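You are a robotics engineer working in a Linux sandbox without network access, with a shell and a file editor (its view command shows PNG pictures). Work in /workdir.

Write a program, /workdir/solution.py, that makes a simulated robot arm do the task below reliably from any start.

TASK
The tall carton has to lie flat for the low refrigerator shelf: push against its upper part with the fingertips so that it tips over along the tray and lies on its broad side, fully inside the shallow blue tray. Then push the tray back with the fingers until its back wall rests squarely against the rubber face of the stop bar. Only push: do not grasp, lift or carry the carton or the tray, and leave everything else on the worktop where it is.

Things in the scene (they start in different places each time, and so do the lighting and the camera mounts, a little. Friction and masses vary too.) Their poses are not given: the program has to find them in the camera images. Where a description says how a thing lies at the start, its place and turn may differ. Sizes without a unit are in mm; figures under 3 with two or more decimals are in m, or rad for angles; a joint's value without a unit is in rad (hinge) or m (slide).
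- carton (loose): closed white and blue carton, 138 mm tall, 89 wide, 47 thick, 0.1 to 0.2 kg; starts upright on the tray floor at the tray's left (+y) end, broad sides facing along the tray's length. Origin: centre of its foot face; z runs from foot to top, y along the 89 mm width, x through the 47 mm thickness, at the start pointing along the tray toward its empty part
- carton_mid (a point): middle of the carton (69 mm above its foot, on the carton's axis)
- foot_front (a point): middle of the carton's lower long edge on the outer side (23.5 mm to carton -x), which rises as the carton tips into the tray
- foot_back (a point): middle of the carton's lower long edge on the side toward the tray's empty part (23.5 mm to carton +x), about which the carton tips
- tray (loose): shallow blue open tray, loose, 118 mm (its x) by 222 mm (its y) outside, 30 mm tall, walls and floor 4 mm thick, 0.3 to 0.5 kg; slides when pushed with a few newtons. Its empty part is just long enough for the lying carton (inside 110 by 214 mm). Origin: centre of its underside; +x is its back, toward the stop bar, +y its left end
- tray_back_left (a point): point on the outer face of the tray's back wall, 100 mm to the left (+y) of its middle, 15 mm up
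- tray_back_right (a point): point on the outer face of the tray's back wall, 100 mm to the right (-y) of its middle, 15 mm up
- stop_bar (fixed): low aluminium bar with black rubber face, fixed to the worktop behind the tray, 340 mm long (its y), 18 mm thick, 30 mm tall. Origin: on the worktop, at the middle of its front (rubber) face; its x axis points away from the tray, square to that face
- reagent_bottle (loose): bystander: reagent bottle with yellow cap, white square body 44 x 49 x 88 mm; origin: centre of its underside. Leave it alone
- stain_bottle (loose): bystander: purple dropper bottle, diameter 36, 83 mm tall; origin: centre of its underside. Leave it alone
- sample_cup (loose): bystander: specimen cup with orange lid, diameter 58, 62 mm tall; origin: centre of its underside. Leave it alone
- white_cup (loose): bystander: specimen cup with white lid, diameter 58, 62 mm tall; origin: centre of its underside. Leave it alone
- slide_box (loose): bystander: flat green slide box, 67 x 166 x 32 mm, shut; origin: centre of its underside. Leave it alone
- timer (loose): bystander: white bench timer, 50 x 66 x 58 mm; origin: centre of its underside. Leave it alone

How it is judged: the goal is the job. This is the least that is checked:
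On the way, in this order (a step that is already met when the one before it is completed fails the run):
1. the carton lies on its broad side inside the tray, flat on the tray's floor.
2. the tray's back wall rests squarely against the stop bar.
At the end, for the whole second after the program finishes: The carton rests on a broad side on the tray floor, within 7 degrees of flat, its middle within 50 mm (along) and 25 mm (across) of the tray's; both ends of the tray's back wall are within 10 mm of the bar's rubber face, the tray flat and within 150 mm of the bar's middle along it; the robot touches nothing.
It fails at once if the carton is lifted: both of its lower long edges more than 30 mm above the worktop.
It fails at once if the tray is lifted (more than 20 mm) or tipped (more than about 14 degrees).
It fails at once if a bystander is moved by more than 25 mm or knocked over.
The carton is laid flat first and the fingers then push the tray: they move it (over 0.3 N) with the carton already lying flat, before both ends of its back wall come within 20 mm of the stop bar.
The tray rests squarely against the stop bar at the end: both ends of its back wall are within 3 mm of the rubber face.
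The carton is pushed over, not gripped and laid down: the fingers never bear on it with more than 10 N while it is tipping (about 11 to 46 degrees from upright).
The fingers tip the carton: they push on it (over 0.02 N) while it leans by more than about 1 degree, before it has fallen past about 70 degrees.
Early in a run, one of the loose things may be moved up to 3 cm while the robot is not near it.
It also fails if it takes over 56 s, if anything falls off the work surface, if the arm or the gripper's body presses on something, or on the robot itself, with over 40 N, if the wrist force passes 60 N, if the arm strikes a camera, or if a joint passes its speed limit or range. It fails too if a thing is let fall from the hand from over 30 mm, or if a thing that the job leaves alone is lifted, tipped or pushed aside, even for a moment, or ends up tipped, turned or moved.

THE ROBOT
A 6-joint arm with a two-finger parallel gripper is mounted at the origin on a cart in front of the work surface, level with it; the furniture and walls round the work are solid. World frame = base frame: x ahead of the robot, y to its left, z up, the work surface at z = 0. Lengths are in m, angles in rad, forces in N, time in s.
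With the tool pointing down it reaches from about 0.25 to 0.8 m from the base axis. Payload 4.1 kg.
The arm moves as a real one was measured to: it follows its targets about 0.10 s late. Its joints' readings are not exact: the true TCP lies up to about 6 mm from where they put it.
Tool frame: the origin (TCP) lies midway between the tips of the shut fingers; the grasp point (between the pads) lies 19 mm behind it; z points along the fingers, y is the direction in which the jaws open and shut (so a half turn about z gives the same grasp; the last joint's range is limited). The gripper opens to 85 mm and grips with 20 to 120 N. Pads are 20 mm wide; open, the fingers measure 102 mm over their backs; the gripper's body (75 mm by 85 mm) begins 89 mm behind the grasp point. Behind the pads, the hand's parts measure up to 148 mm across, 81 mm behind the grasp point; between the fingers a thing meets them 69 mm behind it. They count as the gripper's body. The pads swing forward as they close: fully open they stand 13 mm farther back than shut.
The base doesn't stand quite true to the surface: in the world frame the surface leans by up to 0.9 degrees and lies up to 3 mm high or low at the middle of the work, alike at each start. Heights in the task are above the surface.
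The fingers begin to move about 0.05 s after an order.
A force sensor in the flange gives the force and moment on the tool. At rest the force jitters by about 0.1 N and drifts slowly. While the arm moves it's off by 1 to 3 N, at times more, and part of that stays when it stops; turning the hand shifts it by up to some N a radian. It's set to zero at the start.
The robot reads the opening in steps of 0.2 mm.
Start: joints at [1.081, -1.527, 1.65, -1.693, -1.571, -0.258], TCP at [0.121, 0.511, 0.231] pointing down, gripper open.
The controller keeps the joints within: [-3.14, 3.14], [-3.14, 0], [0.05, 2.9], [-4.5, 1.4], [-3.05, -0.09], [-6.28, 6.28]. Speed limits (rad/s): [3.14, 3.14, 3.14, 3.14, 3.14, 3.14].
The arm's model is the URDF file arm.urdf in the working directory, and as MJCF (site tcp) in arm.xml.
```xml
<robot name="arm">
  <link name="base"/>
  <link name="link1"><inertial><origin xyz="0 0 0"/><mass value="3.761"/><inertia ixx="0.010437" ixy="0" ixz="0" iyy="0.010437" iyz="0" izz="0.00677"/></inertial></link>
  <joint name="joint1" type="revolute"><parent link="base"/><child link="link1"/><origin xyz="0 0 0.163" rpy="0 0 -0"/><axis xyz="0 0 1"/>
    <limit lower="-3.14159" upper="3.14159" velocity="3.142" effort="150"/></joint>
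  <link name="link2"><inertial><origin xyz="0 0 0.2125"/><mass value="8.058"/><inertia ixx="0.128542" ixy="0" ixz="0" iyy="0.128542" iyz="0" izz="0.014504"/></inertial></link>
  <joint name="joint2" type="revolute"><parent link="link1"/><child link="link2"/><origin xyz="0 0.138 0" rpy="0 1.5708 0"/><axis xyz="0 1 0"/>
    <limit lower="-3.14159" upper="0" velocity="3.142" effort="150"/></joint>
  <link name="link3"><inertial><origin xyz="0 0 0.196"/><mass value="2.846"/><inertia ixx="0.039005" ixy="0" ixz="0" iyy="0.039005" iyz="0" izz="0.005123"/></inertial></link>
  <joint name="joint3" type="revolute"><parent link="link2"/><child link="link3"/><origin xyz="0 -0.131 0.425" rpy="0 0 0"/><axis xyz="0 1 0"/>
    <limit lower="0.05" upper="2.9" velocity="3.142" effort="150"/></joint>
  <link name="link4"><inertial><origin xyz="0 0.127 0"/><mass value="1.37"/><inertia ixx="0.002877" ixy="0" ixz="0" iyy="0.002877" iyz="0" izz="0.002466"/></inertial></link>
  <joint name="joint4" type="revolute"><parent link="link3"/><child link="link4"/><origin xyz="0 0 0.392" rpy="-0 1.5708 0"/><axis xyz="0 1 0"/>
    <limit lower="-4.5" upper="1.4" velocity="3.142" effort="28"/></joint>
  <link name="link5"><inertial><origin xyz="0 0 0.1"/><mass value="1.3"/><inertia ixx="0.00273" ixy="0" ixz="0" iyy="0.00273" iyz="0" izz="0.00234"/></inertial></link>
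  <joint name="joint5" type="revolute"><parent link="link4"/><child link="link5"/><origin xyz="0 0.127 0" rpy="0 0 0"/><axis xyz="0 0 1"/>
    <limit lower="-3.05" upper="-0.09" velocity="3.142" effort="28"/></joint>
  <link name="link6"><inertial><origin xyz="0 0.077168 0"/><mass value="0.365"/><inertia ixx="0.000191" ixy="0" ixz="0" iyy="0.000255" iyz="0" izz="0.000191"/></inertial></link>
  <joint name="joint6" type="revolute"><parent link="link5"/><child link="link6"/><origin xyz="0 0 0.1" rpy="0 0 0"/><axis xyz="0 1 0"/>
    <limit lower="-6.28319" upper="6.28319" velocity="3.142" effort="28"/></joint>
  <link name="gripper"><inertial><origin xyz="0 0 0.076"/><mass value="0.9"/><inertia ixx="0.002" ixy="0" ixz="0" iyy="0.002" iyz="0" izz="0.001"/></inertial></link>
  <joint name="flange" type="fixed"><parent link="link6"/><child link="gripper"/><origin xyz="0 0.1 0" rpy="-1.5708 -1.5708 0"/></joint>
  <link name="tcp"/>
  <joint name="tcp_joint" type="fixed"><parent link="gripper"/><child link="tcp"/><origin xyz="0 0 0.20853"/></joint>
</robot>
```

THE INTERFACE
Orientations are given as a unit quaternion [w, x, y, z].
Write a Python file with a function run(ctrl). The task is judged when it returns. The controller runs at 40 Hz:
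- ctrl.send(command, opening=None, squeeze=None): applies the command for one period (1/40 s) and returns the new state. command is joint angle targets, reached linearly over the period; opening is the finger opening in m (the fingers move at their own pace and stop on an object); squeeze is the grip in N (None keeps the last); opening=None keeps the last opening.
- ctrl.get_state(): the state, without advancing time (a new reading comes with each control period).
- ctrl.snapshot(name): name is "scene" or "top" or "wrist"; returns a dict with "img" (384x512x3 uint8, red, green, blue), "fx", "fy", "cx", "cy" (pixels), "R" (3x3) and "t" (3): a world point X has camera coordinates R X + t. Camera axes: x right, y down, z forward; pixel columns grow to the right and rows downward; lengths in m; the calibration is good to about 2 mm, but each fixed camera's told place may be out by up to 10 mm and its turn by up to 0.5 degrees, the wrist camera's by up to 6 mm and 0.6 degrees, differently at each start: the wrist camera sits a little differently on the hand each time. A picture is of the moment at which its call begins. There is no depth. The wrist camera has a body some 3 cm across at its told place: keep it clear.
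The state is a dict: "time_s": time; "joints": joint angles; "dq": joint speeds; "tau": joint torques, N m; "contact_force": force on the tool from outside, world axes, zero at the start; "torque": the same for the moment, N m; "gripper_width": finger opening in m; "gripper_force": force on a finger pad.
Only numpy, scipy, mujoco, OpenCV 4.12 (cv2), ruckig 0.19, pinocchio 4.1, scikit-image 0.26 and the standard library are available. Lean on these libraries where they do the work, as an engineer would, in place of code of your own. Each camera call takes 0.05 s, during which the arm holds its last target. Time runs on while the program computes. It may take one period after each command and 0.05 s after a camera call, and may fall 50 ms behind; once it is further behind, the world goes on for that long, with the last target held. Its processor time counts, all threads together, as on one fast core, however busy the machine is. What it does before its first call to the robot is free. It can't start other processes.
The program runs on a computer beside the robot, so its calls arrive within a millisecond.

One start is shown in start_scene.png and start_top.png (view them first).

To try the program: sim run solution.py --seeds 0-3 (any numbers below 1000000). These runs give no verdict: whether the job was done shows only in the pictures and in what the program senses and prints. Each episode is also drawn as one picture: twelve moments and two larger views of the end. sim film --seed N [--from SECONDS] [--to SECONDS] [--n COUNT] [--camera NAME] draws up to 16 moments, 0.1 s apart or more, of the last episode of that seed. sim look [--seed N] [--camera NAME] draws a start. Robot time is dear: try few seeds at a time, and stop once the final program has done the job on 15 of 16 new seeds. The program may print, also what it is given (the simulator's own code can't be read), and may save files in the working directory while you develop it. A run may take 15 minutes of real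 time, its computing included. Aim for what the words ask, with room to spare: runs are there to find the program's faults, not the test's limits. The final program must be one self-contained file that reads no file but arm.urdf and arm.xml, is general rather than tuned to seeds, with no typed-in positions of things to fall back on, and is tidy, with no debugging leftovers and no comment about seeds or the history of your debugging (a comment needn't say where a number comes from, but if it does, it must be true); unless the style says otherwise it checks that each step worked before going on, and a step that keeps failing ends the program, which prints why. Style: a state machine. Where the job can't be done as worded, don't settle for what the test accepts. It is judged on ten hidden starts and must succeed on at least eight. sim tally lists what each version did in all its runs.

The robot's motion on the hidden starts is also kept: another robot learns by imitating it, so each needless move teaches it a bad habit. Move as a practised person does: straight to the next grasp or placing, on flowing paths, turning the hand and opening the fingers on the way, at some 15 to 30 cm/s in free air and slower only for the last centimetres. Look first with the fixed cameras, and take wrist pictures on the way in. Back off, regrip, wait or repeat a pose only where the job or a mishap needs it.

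View /workdir/start_scene.png

View /workdir/start_top.png

```bash
cd /workdir; ls -la; cat arm.xml; sim --help; nproc
```

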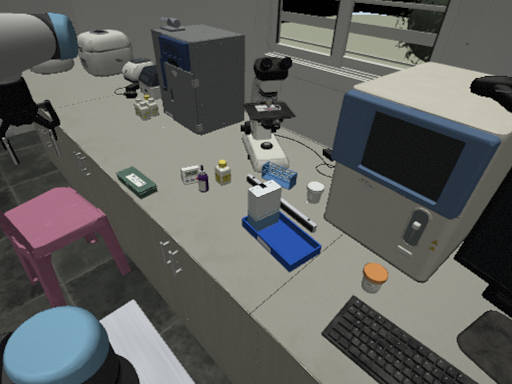

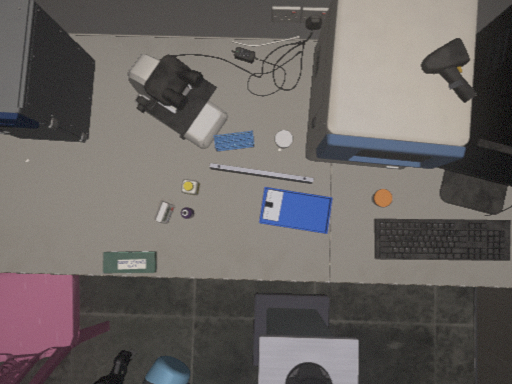

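```text
total 624
drwxr-xr-x  3 agent agent   4096 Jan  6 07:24 .
drwxr-xr-x 23 root  root    4096 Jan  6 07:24 ..
-rw-r--r--  1 agent agent   2854 Jan  1  1970 arm.urdf
-rw-r--r--  1 agent agent   1909 Jan  1  1970 arm.xml
drwxr-xr-x  2 agent agent   4096 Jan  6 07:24 pics
-rw-r--r--  1 agent agent 303860 Jan  1  1970 start_scene.png
-rw-r--r--  1 agent agent 311105 Jan  1  1970 start_top.png
<mujoco model="arm">
  <compiler angle="radian" eulerseq="XYZ"/>
  <worldbody>
    <body name="link1" pos="0 0 0.163" euler="0 0 -0">
      <joint name="joint1" axis="0 0 1" range="-3.14159 3.14159" armature="2.92"/>
      <inertial pos="0 0 0" mass="3.761" fullinertia="0.010437 0.010437 0.00677 0 0 0"/>
      <body name="link2" pos="0 0.138 0" euler="0 1.5708 0">
        <joint name="joint2" axis="0 1 0" range="-3.14159 0" armature="2.92"/>
        <inertial pos="0 0 0.2125" mass="8.058" fullinertia="0.128542 0.128542 0.014504 0 0 0"/>
        <body name="link3" pos="0 -0.131 0.425" euler="0 0 0">
          <joint name="joint3" axis="0 1 0" range="0.05 2.9" armature="2.59"/>
          <inertial pos="0 0 0.196" mass="2.846" fullinertia="0.039005 0.039005 0.005123 0 0 0"/>
          <body name="link4" pos="0 0 0.392" euler="-0 1.5708 0">
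            <joint name="joint4" axis="0 1 0" range="-4.5 1.4" armature="0.303"/>
            <inertial pos="0 0.127 0" mass="1.37" fullinertia="0.002877 0.002877 0.002466 0 0 0"/>
            <body name="link5" pos="0 0.127 0" euler="0 0 0">
              <joint name="joint5" axis="0 0 1" range="-3.05 -0.09" armature="0.298"/>
              <inertial pos="0 0 0.1" mass="1.3" fullinertia="0.00273 0.00273 0.00234 0 0 0"/>
              <body name="link6" pos="0 0 0.1" euler="0 0 0">
                <joint name="joint6" axis="0 1 0" range="-6.28319 6.28319" armature="0.292"/>
                <inertial pos="0 0.077168 0" mass="0.365" fullinertia="0.000191 0.000255 0.000191 0 0 0"/>
                <body name="gripper" pos="0 0.1 0" euler="-1.5708 -1.5708 0">
                  <inertial pos="0 0 0.076" mass="0.9" diaginertia="0.002 0.002 0.001"/>
                  <site name="tcp" pos="0 0 0.20853"/>
                </body>
              </body>
            </body>
          </body>
        </body>
      </body>
    </body>
  </worldbody>
</mujoco>usage: sim [-h] {run,look,film,tally} ...

positional arguments:
  {run,look,film,tally}

options:
  -h, --help            show this help message and exit
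4
```

```bash
cd /workdir; sim run --help; sim look --help; sim film --help; for s in 0 1 2 3; do sim look --seed $s; done; ls pics
```

```text
usage: sim run [-h] [--seeds SEEDS] [--film] program

positional arguments:
  program

options:
  -h, --help     show this help message and exit
  --seeds SEEDS
  --film
usage: sim look [-h] [--seed SEED] [--camera CAMERA]

options:
  -h, --help       show this help message and exit
  --seed SEED
  --camera CAMERA
usage: sim film [-h] [--seed SEED] [--from START] [--to STOP] [--n N]
                [--camera CAMERA]

options:
  -h, --help       show this help message and exit
  --seed SEED
  --from START
  --to STOP
  --n N
  --camera CAMERA
picture: /workdir/pics/look_1.png
picture: /workdir/pics/look_2.png
picture: /workdir/pics/look_3.png
picture: /workdir/pics/look_4.png
look_1.png
look_2.png
look_3.png
look_4.png
```

View /workdir/pics/look_1.png

View /workdir/pics/look_2.png

View /workdir/pics/look_3.png

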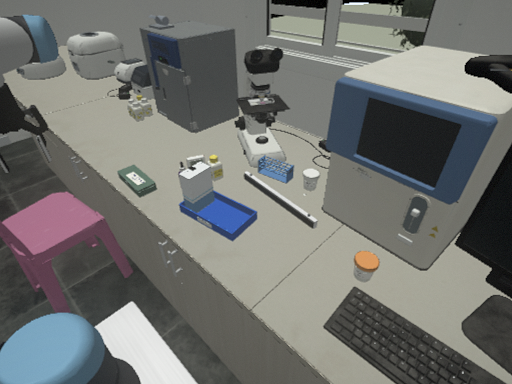

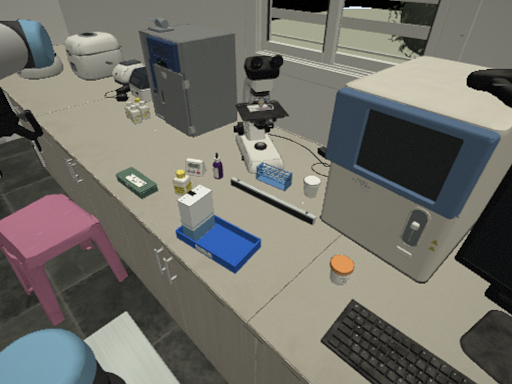

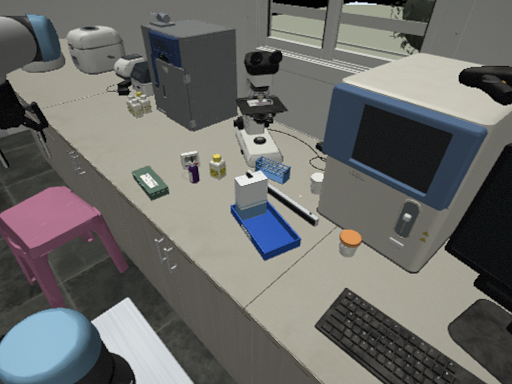

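```bash
cd /workdir; mkdir -p dev data; cat > dev/cap.py <<'E'
import pickle, time, numpy as np
def run(ctrl):
    d={n:ctrl.snapshot(n) for n in ("top","scene","wrist")}
    d["state"]=ctrl.get_state()
    import os
    k=len([f for f in os.listdir("/workdir/data") if f.startswith("cap")])
    tag="%08x"%(int(abs(d["top"]["t"][0])*1e9)&0xffffffff)
    pickle.dump(d,open(f"/workdir/data/cap_{tag}.pkl","wb"))
    print(tag)
    for n in ("top","scene","wrist"):
        s=d[n]; print(n,s["fx"],s["cx"],s["cy"],-np.array(s["R"]).T@s["t"],np.round(s["R"],3).tolist())
    print(d["state"])
E
sim run dev/cap.py --seeds 0-7; ls data
```

```text
seed 0: ran (1.45 s)
  peaks (forces smoothed over 0.04 s; joint_speed as a share of its limit): {'wrist_N': 0.02, 'joint_speed': 0.0}
  printed:
    0cdf32e4
    top 421.44605999179885 253.90900536589965 188.41614749456267 [0.5348571  0.22659623 1.38383262] [[-0.0, -1.0, 0.008], [-0.998, -0.0, -0.061], [0.061, -0.008, -0.998]]
    scene 307.1933922129516 251.95148664828557 191.21793877623742 [ 0.06107132 -0.3580804   0.65771122] [[0.702, -0.711, -0.028], [-0.452, -0.415, -0.79], [0.55, 0.567, -0.613]]
    wrist 305.594209834245 259.2431619195669 183.26396517491438 [0.12991861 0.57970499 0.41930651] [[0.973, -0.23, -0.001], [-0.223, -0.947, 0.231], [-0.054, -0.225, -0.973]]
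    {'time_s': 0.15, 'joints': array([ 1.0809  , -1.527096,  1.649604, -1.6932  , -1.5708  , -0.258096]), 'dq': array([ 0.00017057,  0.00068709, -0.00155432, -0.00078964, -0.00019474,
           -0.00075438]), 'tau': array([-1.19643185e-01, -2.47258517e+01, -2.29551711e+01, -2.51638324e+00,
           -9.40076579e-03,  3.48386172e-03]), 'contact_force': array([-0.01493563,  0.06875098, -0.07428173]), 'torque': array([-0.00388276,  0.00165863,  0.00852758]), 'gripper_force': 0.0, 'gripper_width': 0.085417}
seed 1: ran (1.45 s)
  peaks (forces smoothed over 0.04 s; joint_speed as a share of its limit): {'wrist_N': 0.02, 'joint_speed': 0.0}
  printed:
    0cc2b71f
    top 421.44605999179885 253.90900536589965 188.41614749456267 [0.52965901 0.21736585 1.37625148] [[-0.019, -1.0, 0.01], [-0.999, 0.019, -0.037], [0.037, -0.01, -0.999]]
    scene 307.1933922129516 251.95148664828557 191.21793877623742 [ 0.07896839 -0.33853538  0.65635803] [[0.708, -0.706, -0.002], [-0.429, -0.429, -0.795], [0.56, 0.564, -0.607]]
    wrist 305.594209834245 259.2431619195669 183.26396517491438 [0.12991644 0.57970585 0.41930126] [[0.973, -0.23, -0.001], [-0.223, -0.947, 0.231], [-0.054, -0.225, -0.973]]
    {'time_s': 0.15, 'joints': array([ 1.0809  , -1.527096,  1.649604, -1.6932  , -1.5708  , -0.258096]), 'dq': array([ 0.00018767, -0.0008188 , -0.00090866, -0.00013324,  0.00017864,
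            0.00141758]), 'tau': array([-1.28207921e-01, -2.47100173e+01, -2.29593998e+01, -2.50971079e+00,
           -1.71029565e-03,  2.15081668e-03]), 'contact_force': array([ 0.07673291, -0.02053673, -0.00946824]), 'torque': array([ 0.00765644, -0.00049068,  0.00018821]), 'gripper_force': 0.0, 'gripper_width': 0.085417}
seed 2: ran (1.45 s)
  peaks (forces smoothed over 0.04 s; joint_speed as a share of its limit): {'wrist_N': 0.02, 'joint_speed': 0.0}
  printed:
    0d43a9fd
    top 421.44605999179885 253.90900536589965 188.41614749456267 [0.51955673 0.20814622 1.40968661] [[-0.03, -1.0, 0.001], [-0.998, 0.03, -0.061], [0.061, -0.003, -0.998]]
    scene 307.1933922129516 251.95148664828557 191.21793877623742 [ 0.0551411  -0.35512726  0.66233955] [[0.712, -0.702, 0.002], [-0.431, -0.44, -0.788], [0.554, 0.56, -0.616]]
    wrist 305.594209834245 259.2431619195669 183.26396517491438 [0.12991155 0.57971295 0.41929359] [[0.973, -0.23, -0.001], [-0.223, -0.947, 0.231], [-0.054, -0.225, -0.973]]
    {'time_s': 0.15, 'joints': array([ 1.0809  , -1.527096,  1.649604, -1.6932  , -1.5708  , -0.258096]), 'dq': array([-0.00042177,  0.00058871, -0.00036181,  0.00032021,  0.00033187,
            0.00032736]), 'tau': array([-1.22424013e-01, -2.47241253e+01, -2.29582899e+01, -2.51087245e+00,
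           -8.28174614e-03, -2.42019539e-03]), 'contact_force': array([-0.05624061,  0.00453292,  0.01384301]), 'torque': array([1.56960536e-03, 1.42572843e-03, 3.01967949e-05]), 'gripper_force': 0.0, 'gripper_width': 0.085417}
seed 3: ran (1.45 s)
  peaks (forces smoothed over 0.04 s; joint_speed as a share of its limit): {'wrist_N': 0.02, 'joint_speed': 0.0}
  printed:
    0c4f9634
    top 421.44605999179885 253.90900536589965 188.41614749456267 [0.53432034 0.20793028 1.4037082 ] [[-0.012, -1.0, 0.006], [-0.999, 0.012, -0.045], [0.045, -0.006, -0.999]]
    scene 307.1933922129516 251.95148664828557 191.21793877623742 [ 0.06601166 -0.34251843  0.66677214] [[0.738, -0.675, 0.025], [-0.397, -0.464, -0.792], [0.546, 0.574, -0.61]]
    wrist 305.594209834245 259.2431619195669 183.26396517491438 [0.1299166  0.57970831 0.41930357] [[0.973, -0.23, -0.001], [-0.223, -0.947, 0.231], [-0.054, -0.225, -0.973]]
    {'time_s': 0.15, 'joints': array([ 1.0809  , -1.527096,  1.649604, -1.6932  , -1.5708  , -0.258096]), 'dq': array([ 0.00045266,  0.00075246, -0.00024174, -0.00030024,  0.00121324,
            0.00092184]), 'tau': array([-1.25075554e-01, -2.47247423e+01, -2.29602093e+01, -2.51230612e+00,
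           -1.55961959e-02, -5.21059915e-03]), 'contact_force': array([ 0.02908417, -0.05123111, -0.11265886]), 'torque': array([-0.00218018,  0.00572457,  0.00599594]), 'gripper_force': 0.0, 'gripper_width': 0.085417}
seed 4: ran (1.45 s)
  peaks (forces smoothed over 0.04 s; joint_speed as a share of its limit): {'wrist_N': 0.02, 'joint_speed': 0.0}
  printed:
    0d0d0e8d
    top 421.44605999179885 253.90900536589965 188.41614749456267 [0.53234498 0.21594891 1.37102924] [[-0.035, -0.999, 0.011], [-0.997, 0.034, -0.065], [0.065, -0.014, -0.998]]
    scene 307.1933922129516 251.95148664828557 191.21793877623742 [ 0.07160016 -0.33217331  0.681325  ] [[0.706, -0.708, 0.005], [-0.449, -0.452, -0.771], [0.548, 0.542, -0.637]]
    wrist 305.594209834245 259.2431619195669 183.26396517491438 [0.12991708 0.57970334 0.41930112] [[0.973, -0.23, -0.001], [-0.223, -0.947, 0.231], [-0.054, -0.225, -0.973]]
    {'time_s': 0.15, 'joints': array([ 1.0809  , -1.527096,  1.649604, -1.6932  , -1.5708  , -0.258096]), 'dq': array([-0.0008945 ,  0.00024484, -0.00082718, -0.00030299,  0.0001975 ,
           -0.00023319]), 'tau': array([-1.28855225e-01, -2.47275760e+01, -2.29646594e+01, -2.50635467e+00,
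           -4.37846866e-03, -4.04338015e-03]), 'contact_force': array([ 0.08897615, -0.03830884,  0.09645024]), 'torque': array([ 0.00829356, -0.00314299,  0.00414995]), 'gripper_force': 0.0, 'gripper_width': 0.085417}
seed 5: ran (1.45 s)
  peaks (forces smoothed over 0.04 s; joint_speed as a share of its limit): {'wrist_N': 0.02, 'joint_speed': 0.0}
  printed:
    0cc12010
    top 421.44605999179885 253.90900536589965 188.41614749456267 [0.50710635 0.21500269 1.40370102] [[-0.023, -1.0, 0.009], [-0.997, 0.022, -0.072], [0.072, -0.011, -0.997]]
    scene 307.1933922129516 251.95148664828557 191.21793877623742 [ 0.06799357 -0.32751525  0.65830962] [[0.694, -0.719, -0.009], [-0.433, -0.408, -0.804], [0.575, 0.562, -0.595]]
    wrist 305.594209834245 259.2431619195669 183.26396517491438 [0.12991292 0.57971282 0.41929712] [[0.973, -0.23, -0.001], [-0.223, -0.947, 0.231], [-0.054, -0.225, -0.973]]
    {'time_s': 0.15, 'joints': array([ 1.0809  , -1.527096,  1.649604, -1.6932  , -1.5708  , -0.258108]), 'dq': array([ 1.03115497e-04,  1.28556432e-03, -4.45811763e-04, -5.27765203e-05,
            5.02982651e-04, -1.30805875e-03]), 'tau': array([-1.22546250e-01, -2.47227441e+01, -2.29654157e+01, -2.51212842e+00,
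           -5.11389182e-03,  2.19550484e-03]), 'contact_force': array([-0.12634193, -0.14369071,  0.06317851]), 'torque': array([-0.00104225, -0.00097078, -0.0013372 ]), 'gripper_force': 0.0, 'gripper_width': 0.085417}
seed 6: ran (1.45 s)
  peaks (forces smoothed over 0.04 s; joint_speed as a share of its limit): {'wrist_N': 0.02, 'joint_speed': 0.0}
  printed:
    0a8851d5
    top 421.44605999179885 253.90900536589965 188.41614749456267 [0.51322733 0.19807388 1.40386552] [[0.026, -1.0, 0.006], [-0.998, -0.027, -0.058], [0.058, -0.004, -0.998]]
    scene 307.1933922129516 251.95148664828557 191.21793877623742 [ 0.07969562 -0.32602579  0.68291261] [[0.703, -0.711, -0.014], [-0.446, -0.426, -0.788], [0.554, 0.56, -0.616]]
    wrist 305.594209834245 259.2431619195669 183.26396517491438 [0.12991673 0.57970633 0.41930243] [[0.973, -0.23, -0.001], [-0.223, -0.947, 0.231], [-0.054, -0.225, -0.973]]
    {'time_s': 0.15, 'joints': array([ 1.0809  , -1.527096,  1.649604, -1.6932  , -1.5708  , -0.258108]), 'dq': array([ 3.96262292e-05, -5.64403309e-04, -1.91102261e-04,  3.14636388e-04,
           -1.60299968e-03, -8.39165555e-04]), 'tau': array([-1.27092330e-01, -2.47273013e+01, -2.29561014e+01, -2.51449525e+00,
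           -1.38399002e-03,  3.71114276e-03]), 'contact_force': array([ 0.09101537,  0.01415933, -0.13114858]), 'torque': array([7.39156466e-03, 7.07562203e-05, 1.29418054e-03]), 'gripper_force': 0.0, 'gripper_width': 0.085417}
seed 7: ran (1.45 s)
  peaks (forces smoothed over 0.04 s; joint_speed as a share of its limit): {'wrist_N': 0.02, 'joint_speed': 0.0}
  printed:
    0af51320
    top 421.44605999179885 253.90900536589965 188.41614749456267 [0.52936402 0.22545778 1.37283327] [[-0.013, -0.999, 0.035], [-0.999, 0.011, -0.046], [0.045, -0.036, -0.998]]
    scene 307.1933922129516 251.95148664828557 191.21793877623742 [ 0.04678929 -0.34818906  0.65348193] [[0.681, -0.732, -0.012], [-0.437, -0.393, -0.809], [0.588, 0.556, -0.588]]
    wrist 305.594209834245 259.2431619195669 183.26396517491438 [0.12991597 0.57970444 0.41929896] [[0.973, -0.23, -0.001], [-0.223, -0.947, 0.231], [-0.054, -0.225, -0.973]]
    {'time_s': 0.15, 'joints': array([ 1.0809  , -1.527096,  1.649604, -1.6932  , -1.5708  , -0.258096]), 'dq': array([-1.08778418e-03, -2.18469344e-05, -4.15877487e-04,  4.46458820e-05,
           -2.11585352e-04, -2.86227988e-04]), 'tau': array([-1.21692114e-01, -2.47185266e+01, -2.29508542e+01, -2.51483749e+00,
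           -1.23126097e-02, -1.00181636e-02]), 'contact_force': array([-0.06078554, -0.05033315, -0.17550371]), 'torque': array([-0.00096756,  0.00525685, -0.00102085]), 'gripper_force': 0.0, 'gripper_width': 0.085417}
8 run
cap_0a8851d5.pkl
cap_0af51320.pkl
cap_0c4f9634.pkl
cap_0cc12010.pkl
cap_0cc2b71f.pkl
cap_0cdf32e4.pkl
cap_0d0d0e8d.pkl
cap_0d43a9fd.pkl
```

```bash
cd /workdir; i=0; for t in 0cdf32e4 0cc2b71f 0d43a9fd 0c4f9634 0d0d0e8d 0cc12010 0a8851d5 0af51320; do mv data/cap_$t.pkl data/s$i.pkl; i=$((i+1)); done
cat > dev/v1.py <<'E'
import pickle,cv2,numpy as np
T=[];S=[]
for i in range(8):
    d=pickle.load(open(f"data/s{i}.pkl","rb"))
    T.append(cv2.resize(d["top"]["img"][120:290,140:380],None,fx=3,fy=3,interpolation=cv2.INTER_CUBIC))
    S.append(cv2.resize(d["scene"]["img"][130:300,130:370],None,fx=3,fy=3,interpolation=cv2.INTER_CUBIC))
for n,A in(("T",T),("S",S)):
    cv2.imwrite(f"pics/{n}.png",np.vstack([np.hstack(A[i:i+2]) for i in range(0,8,2)])[...,::-1])
cv2.imwrite("pics/w.png",d["wrist"]["img"][...,::-1])
E
python3 dev/v1.py
```

View /workdir/pics/T.png

View /workdir/pics/S.png

View /workdir/pics/w.png

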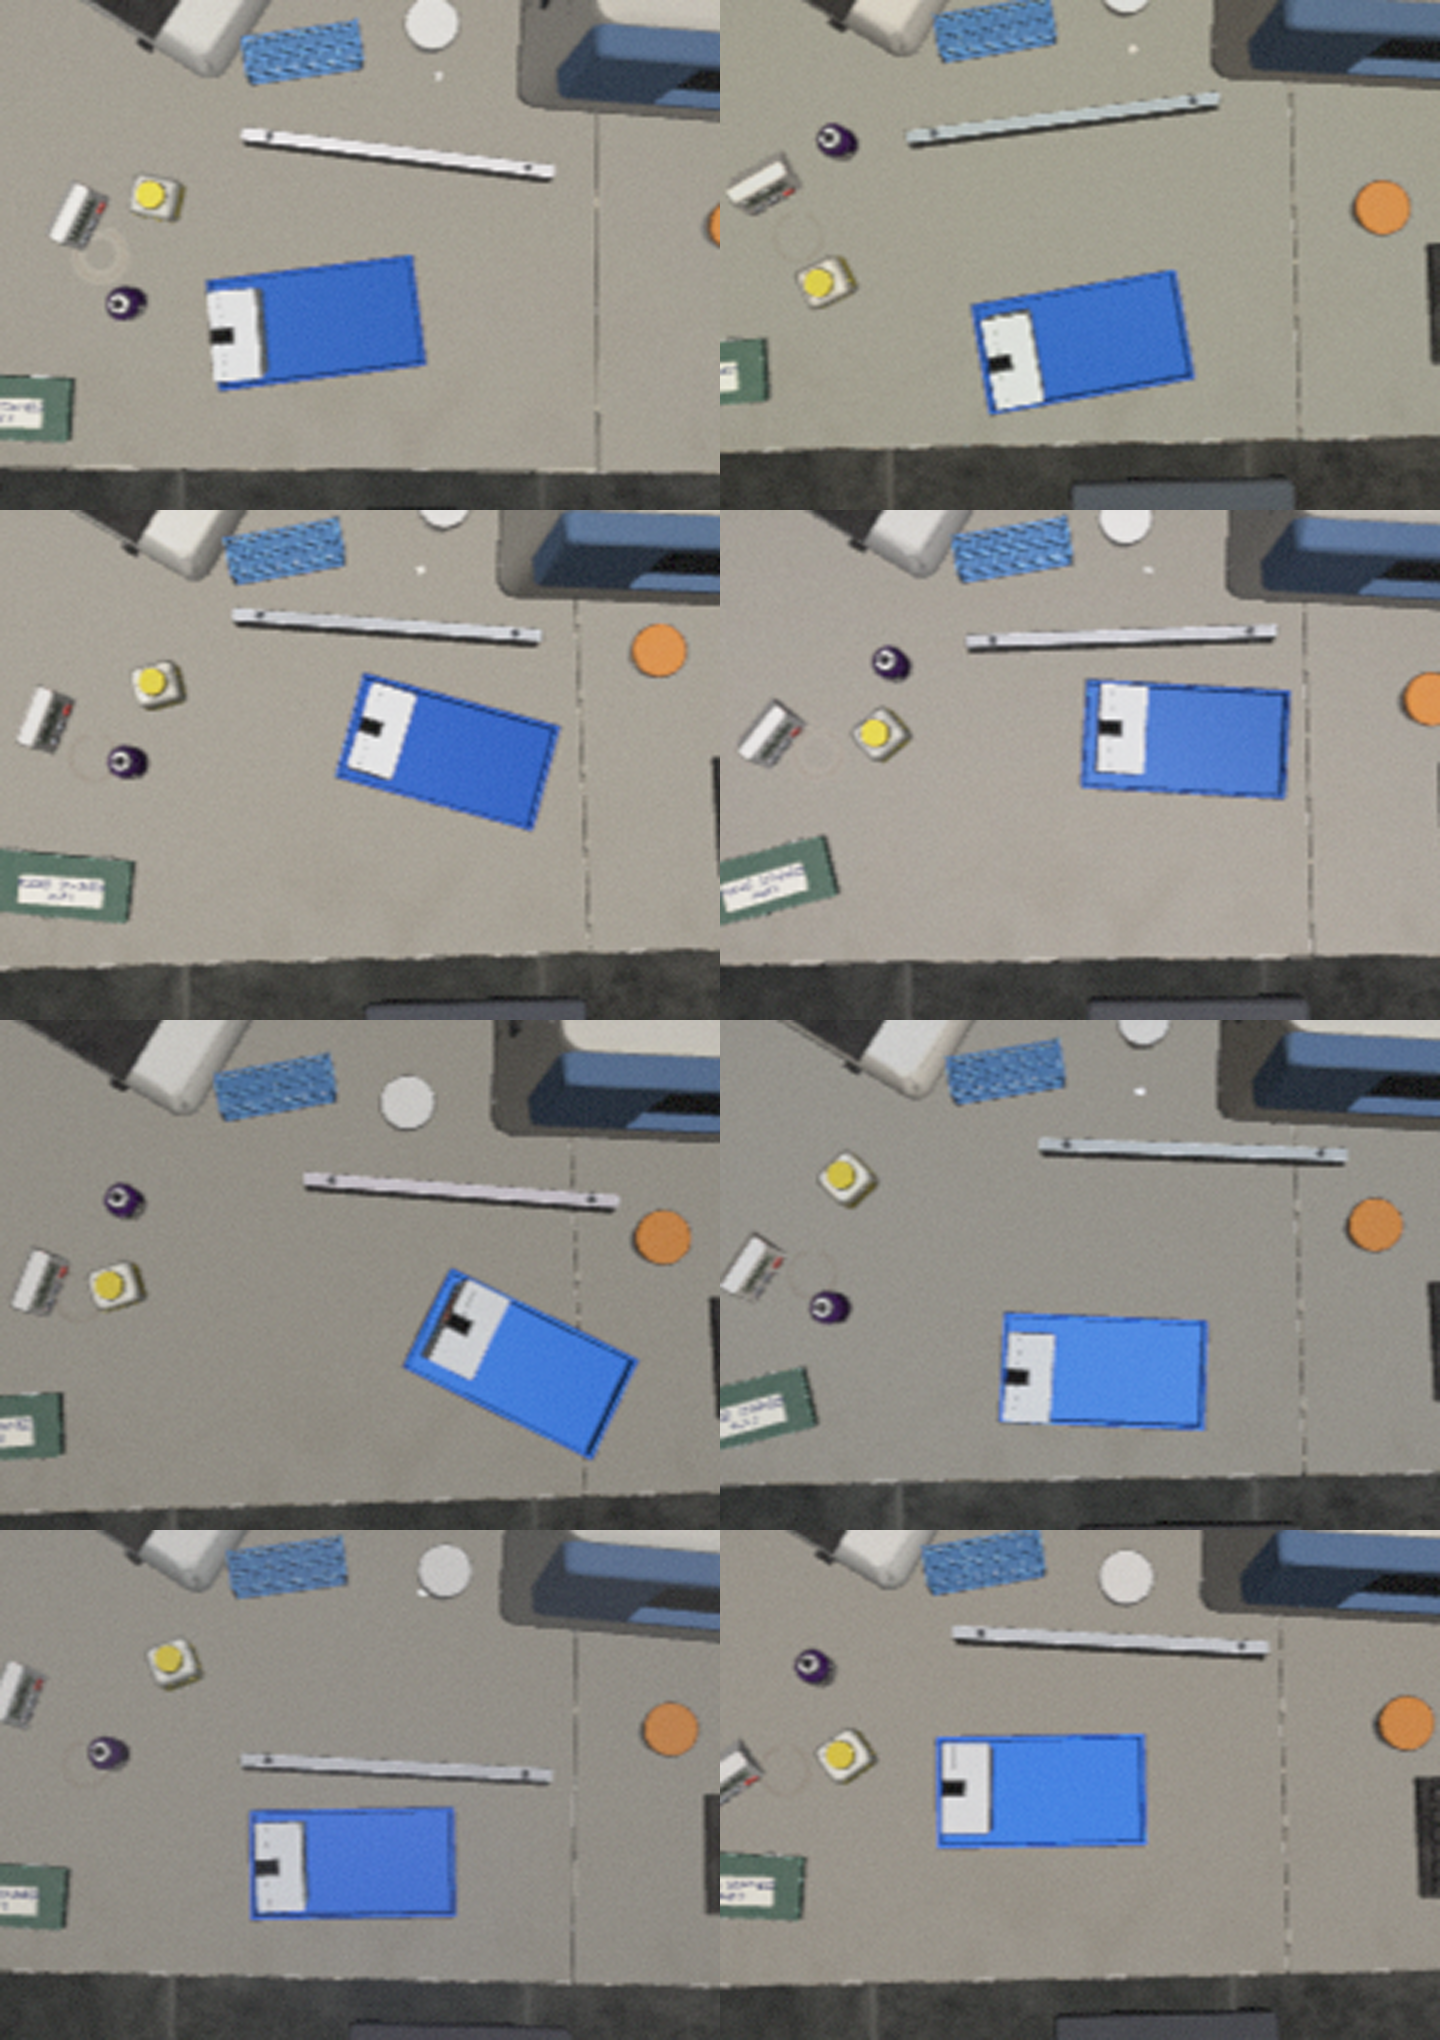

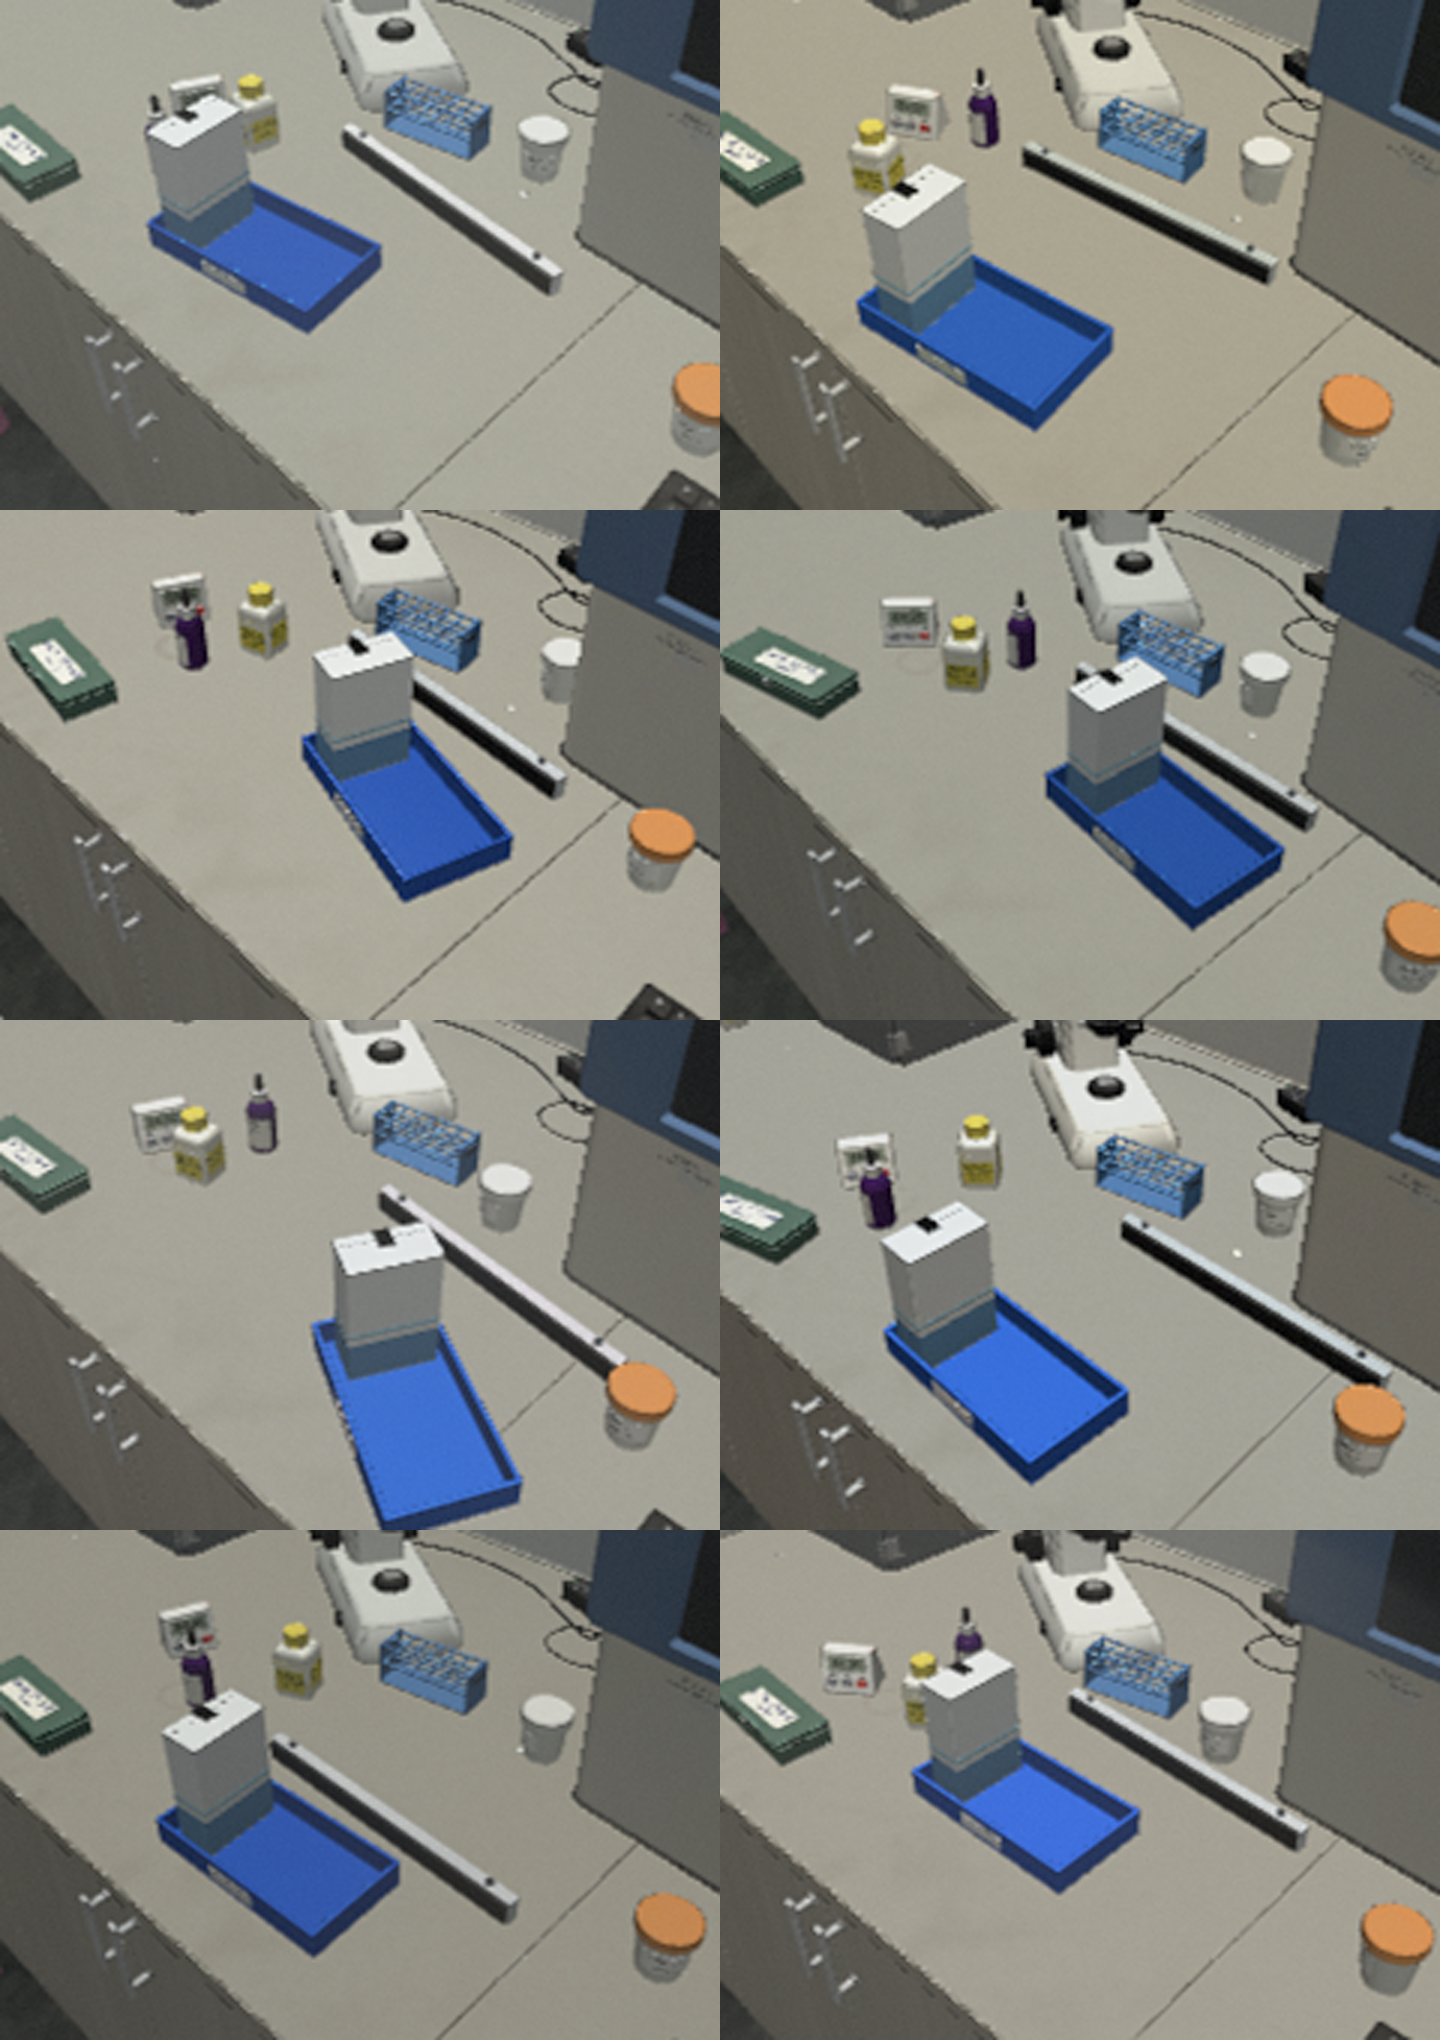

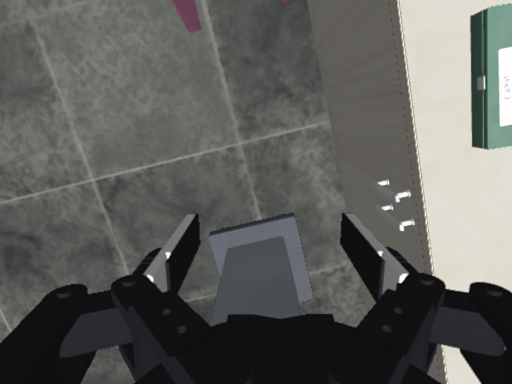

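```bash
cd /workdir; for s in $(seq 8 31); do sim look --seed $s --camera top; done > /tmp/l.txt; cat > dev/v2.py <<'E'
import cv2,numpy as np
F=[l.split()[-1] for l in open('/tmp/l.txt')]
A=[cv2.imread(f) for f in F]; print(A[0].shape)
A=[cv2.resize(a[120:290,150:410],None,fx=1.5,fy=1.5,interpolation=cv2.INTER_CUBIC) for a in A]
cv2.imwrite("pics/T.png",np.vstack([np.hstack(A[i:i+4]) for i in range(0,24,4)]))
E
python3 dev/v2.py
```

View /workdir/pics/T.png

```text
(384, 512, 3)
```

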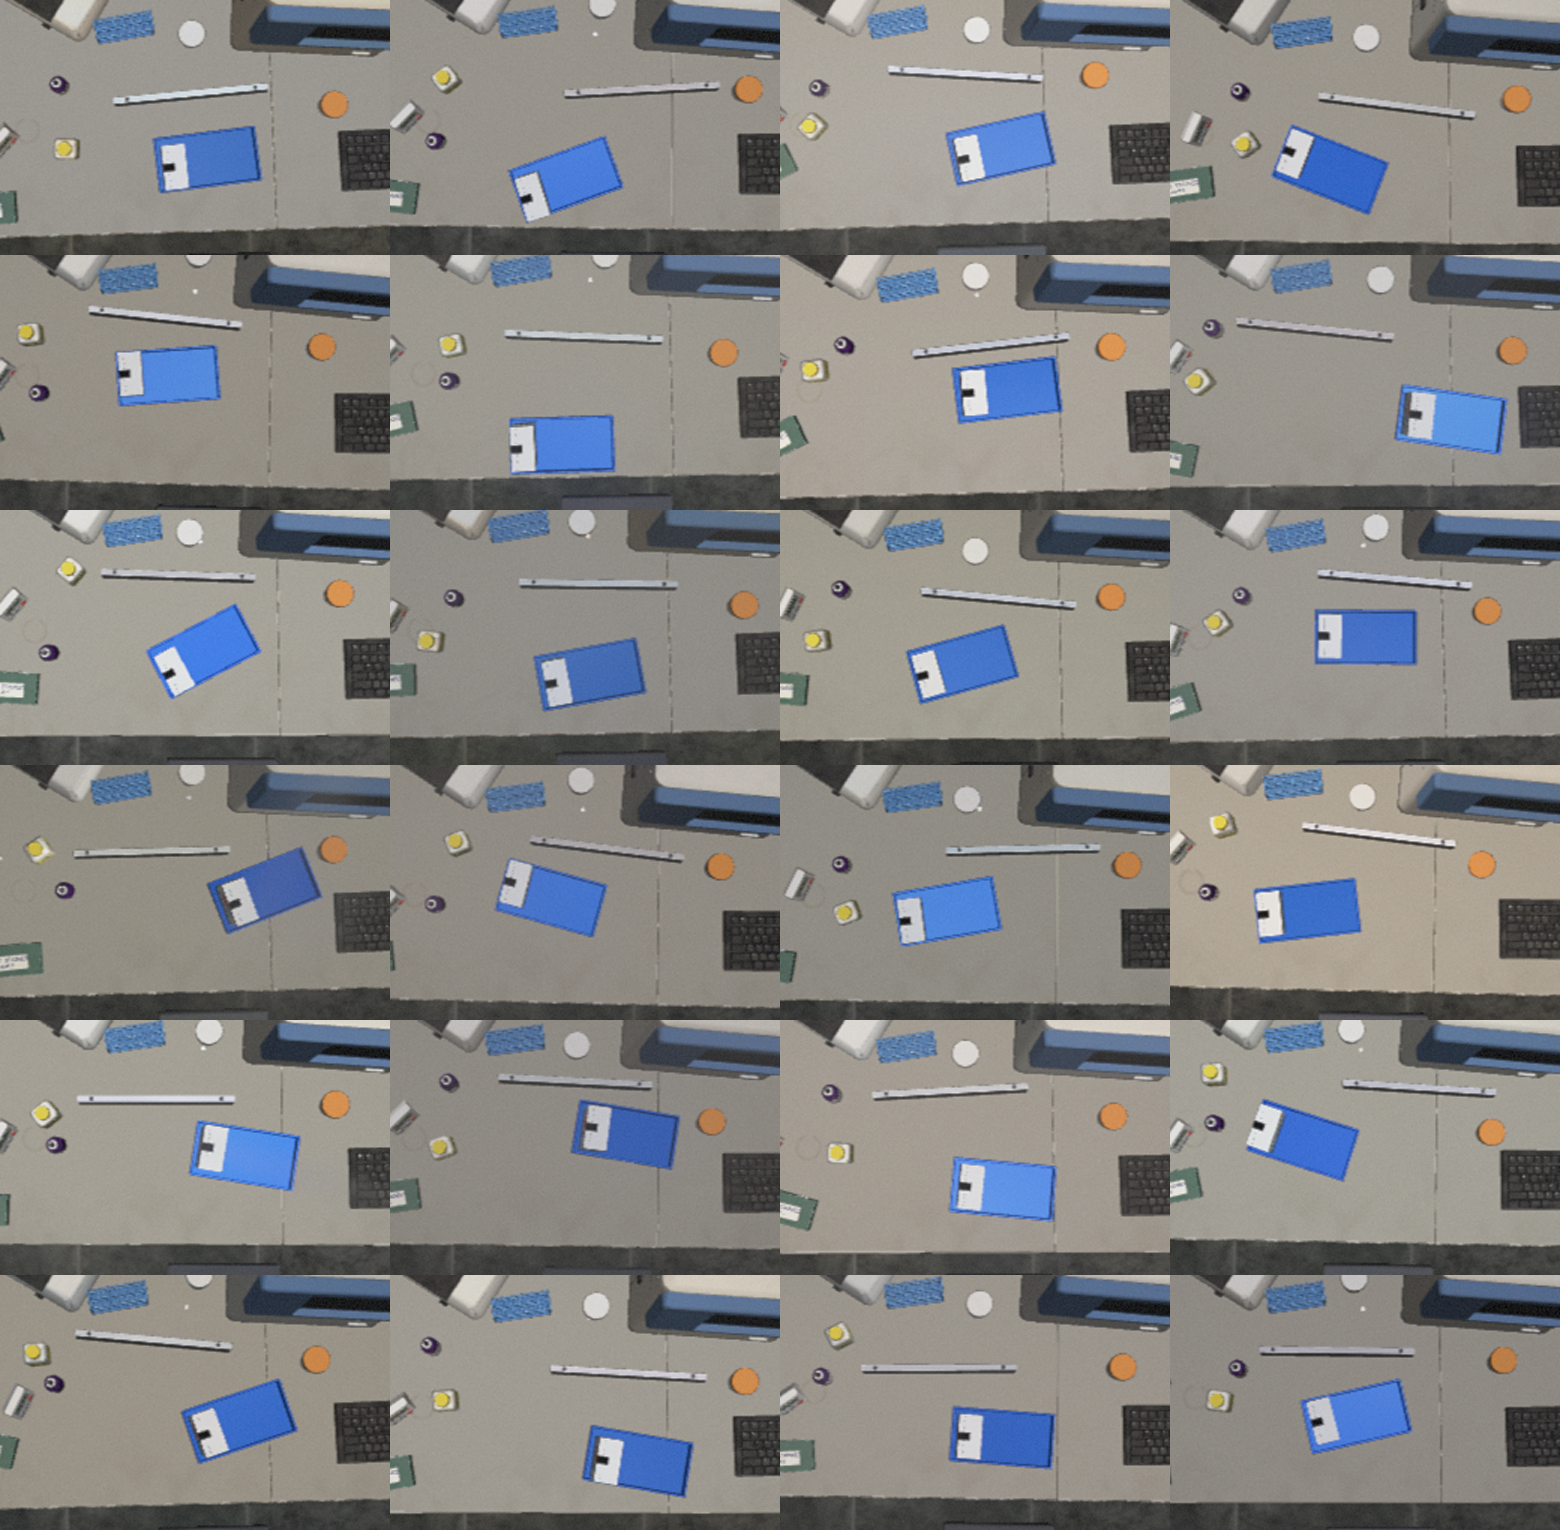

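```bash
cd /workdir; cat > dev/p1.py <<'E'
import pickle,cv2,numpy as np
for i in (0,4,6):
    d=pickle.load(open(f"data/s{i}.pkl","rb")); s=d["top"]; im=s["img"]
    c={0:270,4:290,6:270}[i]; r={0:164,4:170,6:195}[i]
    print(i,im[r:r+18,c].tolist())
    print(im[{0:228,4:250,6:232}[i]],end="") if 0 else None
d=pickle.load(open(f"data/s0.pkl","rb")); im=d["top"]["img"]
print(im[235,200:290].tolist())
cv2.imwrite("pics/z.png",cv2.resize(im[150:260,190:340],None,fx=9,fy=9,interpolation=cv2.INTER_NEAREST)[...,::-1])
import mujoco
m=mujoco.MjModel.from_xml_path("arm.xml");D=mujoco.MjData(m);D.qpos[:]=d["state"]["joints"];mujoco.mj_kinematics(m,D)
R=D.site_xmat[0].reshape(3,3);print(R,D.site_xpos[0]);w=d["wrist"];print(R.T@(-np.array(w["R"]).T@w["t"]-D.site_xpos[0]), w["R"]@R, d["top"].keys(),d["top"]["fy"],w["fy"])
E
python3 dev/p1.py
```

View /workdir/pics/z.png

```text
0 [[165, 161, 147], [166, 161, 149], [166, 159, 149], [165, 160, 148], [177, 174, 170], [222, 220, 220], [224, 220, 222], [225, 224, 225], [169, 165, 166], [67, 68, 67], [82, 82, 77], [164, 159, 147], [165, 159, 149], [166, 161, 149], [164, 157, 146], [166, 160, 149], [164, 159, 146], [163, 159, 148]]
4 [[146, 142, 133], [145, 140, 134], [144, 140, 132], [147, 144, 138], [177, 171, 174], [191, 186, 192], [190, 184, 191], [187, 182, 190], [135, 134, 134], [52, 53, 53], [73, 71, 64], [142, 137, 127], [147, 145, 134], [145, 141, 132], [148, 143, 133], [145, 139, 132], [148, 144, 135], [146, 142, 134]]
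6 [[144, 140, 134], [149, 146, 144], [177, 180, 186], [174, 177, 183], [178, 179, 184], [172, 174, 182], [75, 75, 82], [82, 81, 84], [145, 142, 138], [147, 143, 139], [145, 142, 135], [146, 143, 137], [143, 142, 135], [146, 142, 138], [147, 143, 137], [145, 141, 136], [140, 139, 134], [116, 120, 140]]
[[168, 163, 152], [164, 160, 145], [165, 161, 148], [165, 160, 148], [167, 162, 150], [165, 161, 148], [168, 162, 149], [162, 157, 146], [167, 162, 150], [168, 162, 149], [168, 165, 161], [210, 211, 210], [227, 228, 228], [209, 209, 210], [215, 217, 218], [228, 228, 227], [227, 226, 228], [224, 224, 225], [225, 224, 225], [227, 226, 226], [224, 224, 226], [225, 225, 225], [226, 226, 225], [225, 226, 226], [225, 226, 225], [230, 230, 229], [183, 185, 183], [108, 112, 113], [73, 88, 112], [60, 97, 169], [59, 109, 198], [61, 107, 197], [59, 107, 195], [60, 110, 195], [61, 109, 196], [56, 107, 194], [60, 110, 195], [60, 107, 197], [58, 106, 193], [62, 110, 196], [63, 111, 199], [60, 108, 194], [60, 108, 195], [60, 108, 195], [58, 106, 194], [62, 110, 197], [57, 106, 194], [59, 108, 194], [59, 106, 195], [58, 110, 196], [59, 108, 196], [60, 109, 195], [60, 106, 197], [58, 107, 194], [56, 106, 193], [61, 108, 194], [57, 110, 194], [63, 109, 195], [57, 107, 194], [53, 102, 191], [60, 109, 193], [62, 110, 197], [58, 106, 194], [61, 106, 195], [62, 109, 194], [56, 104, 192], [58, 107, 194], [60, 106, 194], [60, 109, 196], [55, 103, 190], [56, 105, 192], [53, 106, 192], [59, 105, 194], [57, 108, 193], [57, 104, 193], [60, 108, 195], [58, 106, 192], [56, 103, 193], [54, 102, 189], [48, 88, 168], [64, 98, 175], [133, 137, 165], [166, 162, 148], [168, 162, 149], [168, 161, 151], [167, 162, 150], [166, 161, 150], [163, 160, 147], [167, 161, 151], [168, 160, 150]]
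[[ 2.29726493e-01  9.73255227e-01 -4.57299509e-05]
 [ 9.73255222e-01 -2.29726497e-01 -1.01110588e-04]
 [-1.08911790e-04 -2.12791327e-05 -9.99999994e-01]] [0.12060386 0.51094405 0.23114848]
[ 0.06904129 -0.00673459 -0.18816541] [[-1.02973793e-04  9.99999853e-01  5.31609661e-04]
 [-9.72917280e-01  2.26984831e-05 -2.31153553e-01]
 [-2.31153532e-01 -5.41014984e-04  9.72917135e-01]] dict_keys(['img', 'fx', 'fy', 'cx', 'cy', 'R', 't']) 421.44605999179885 305.594209834245
```

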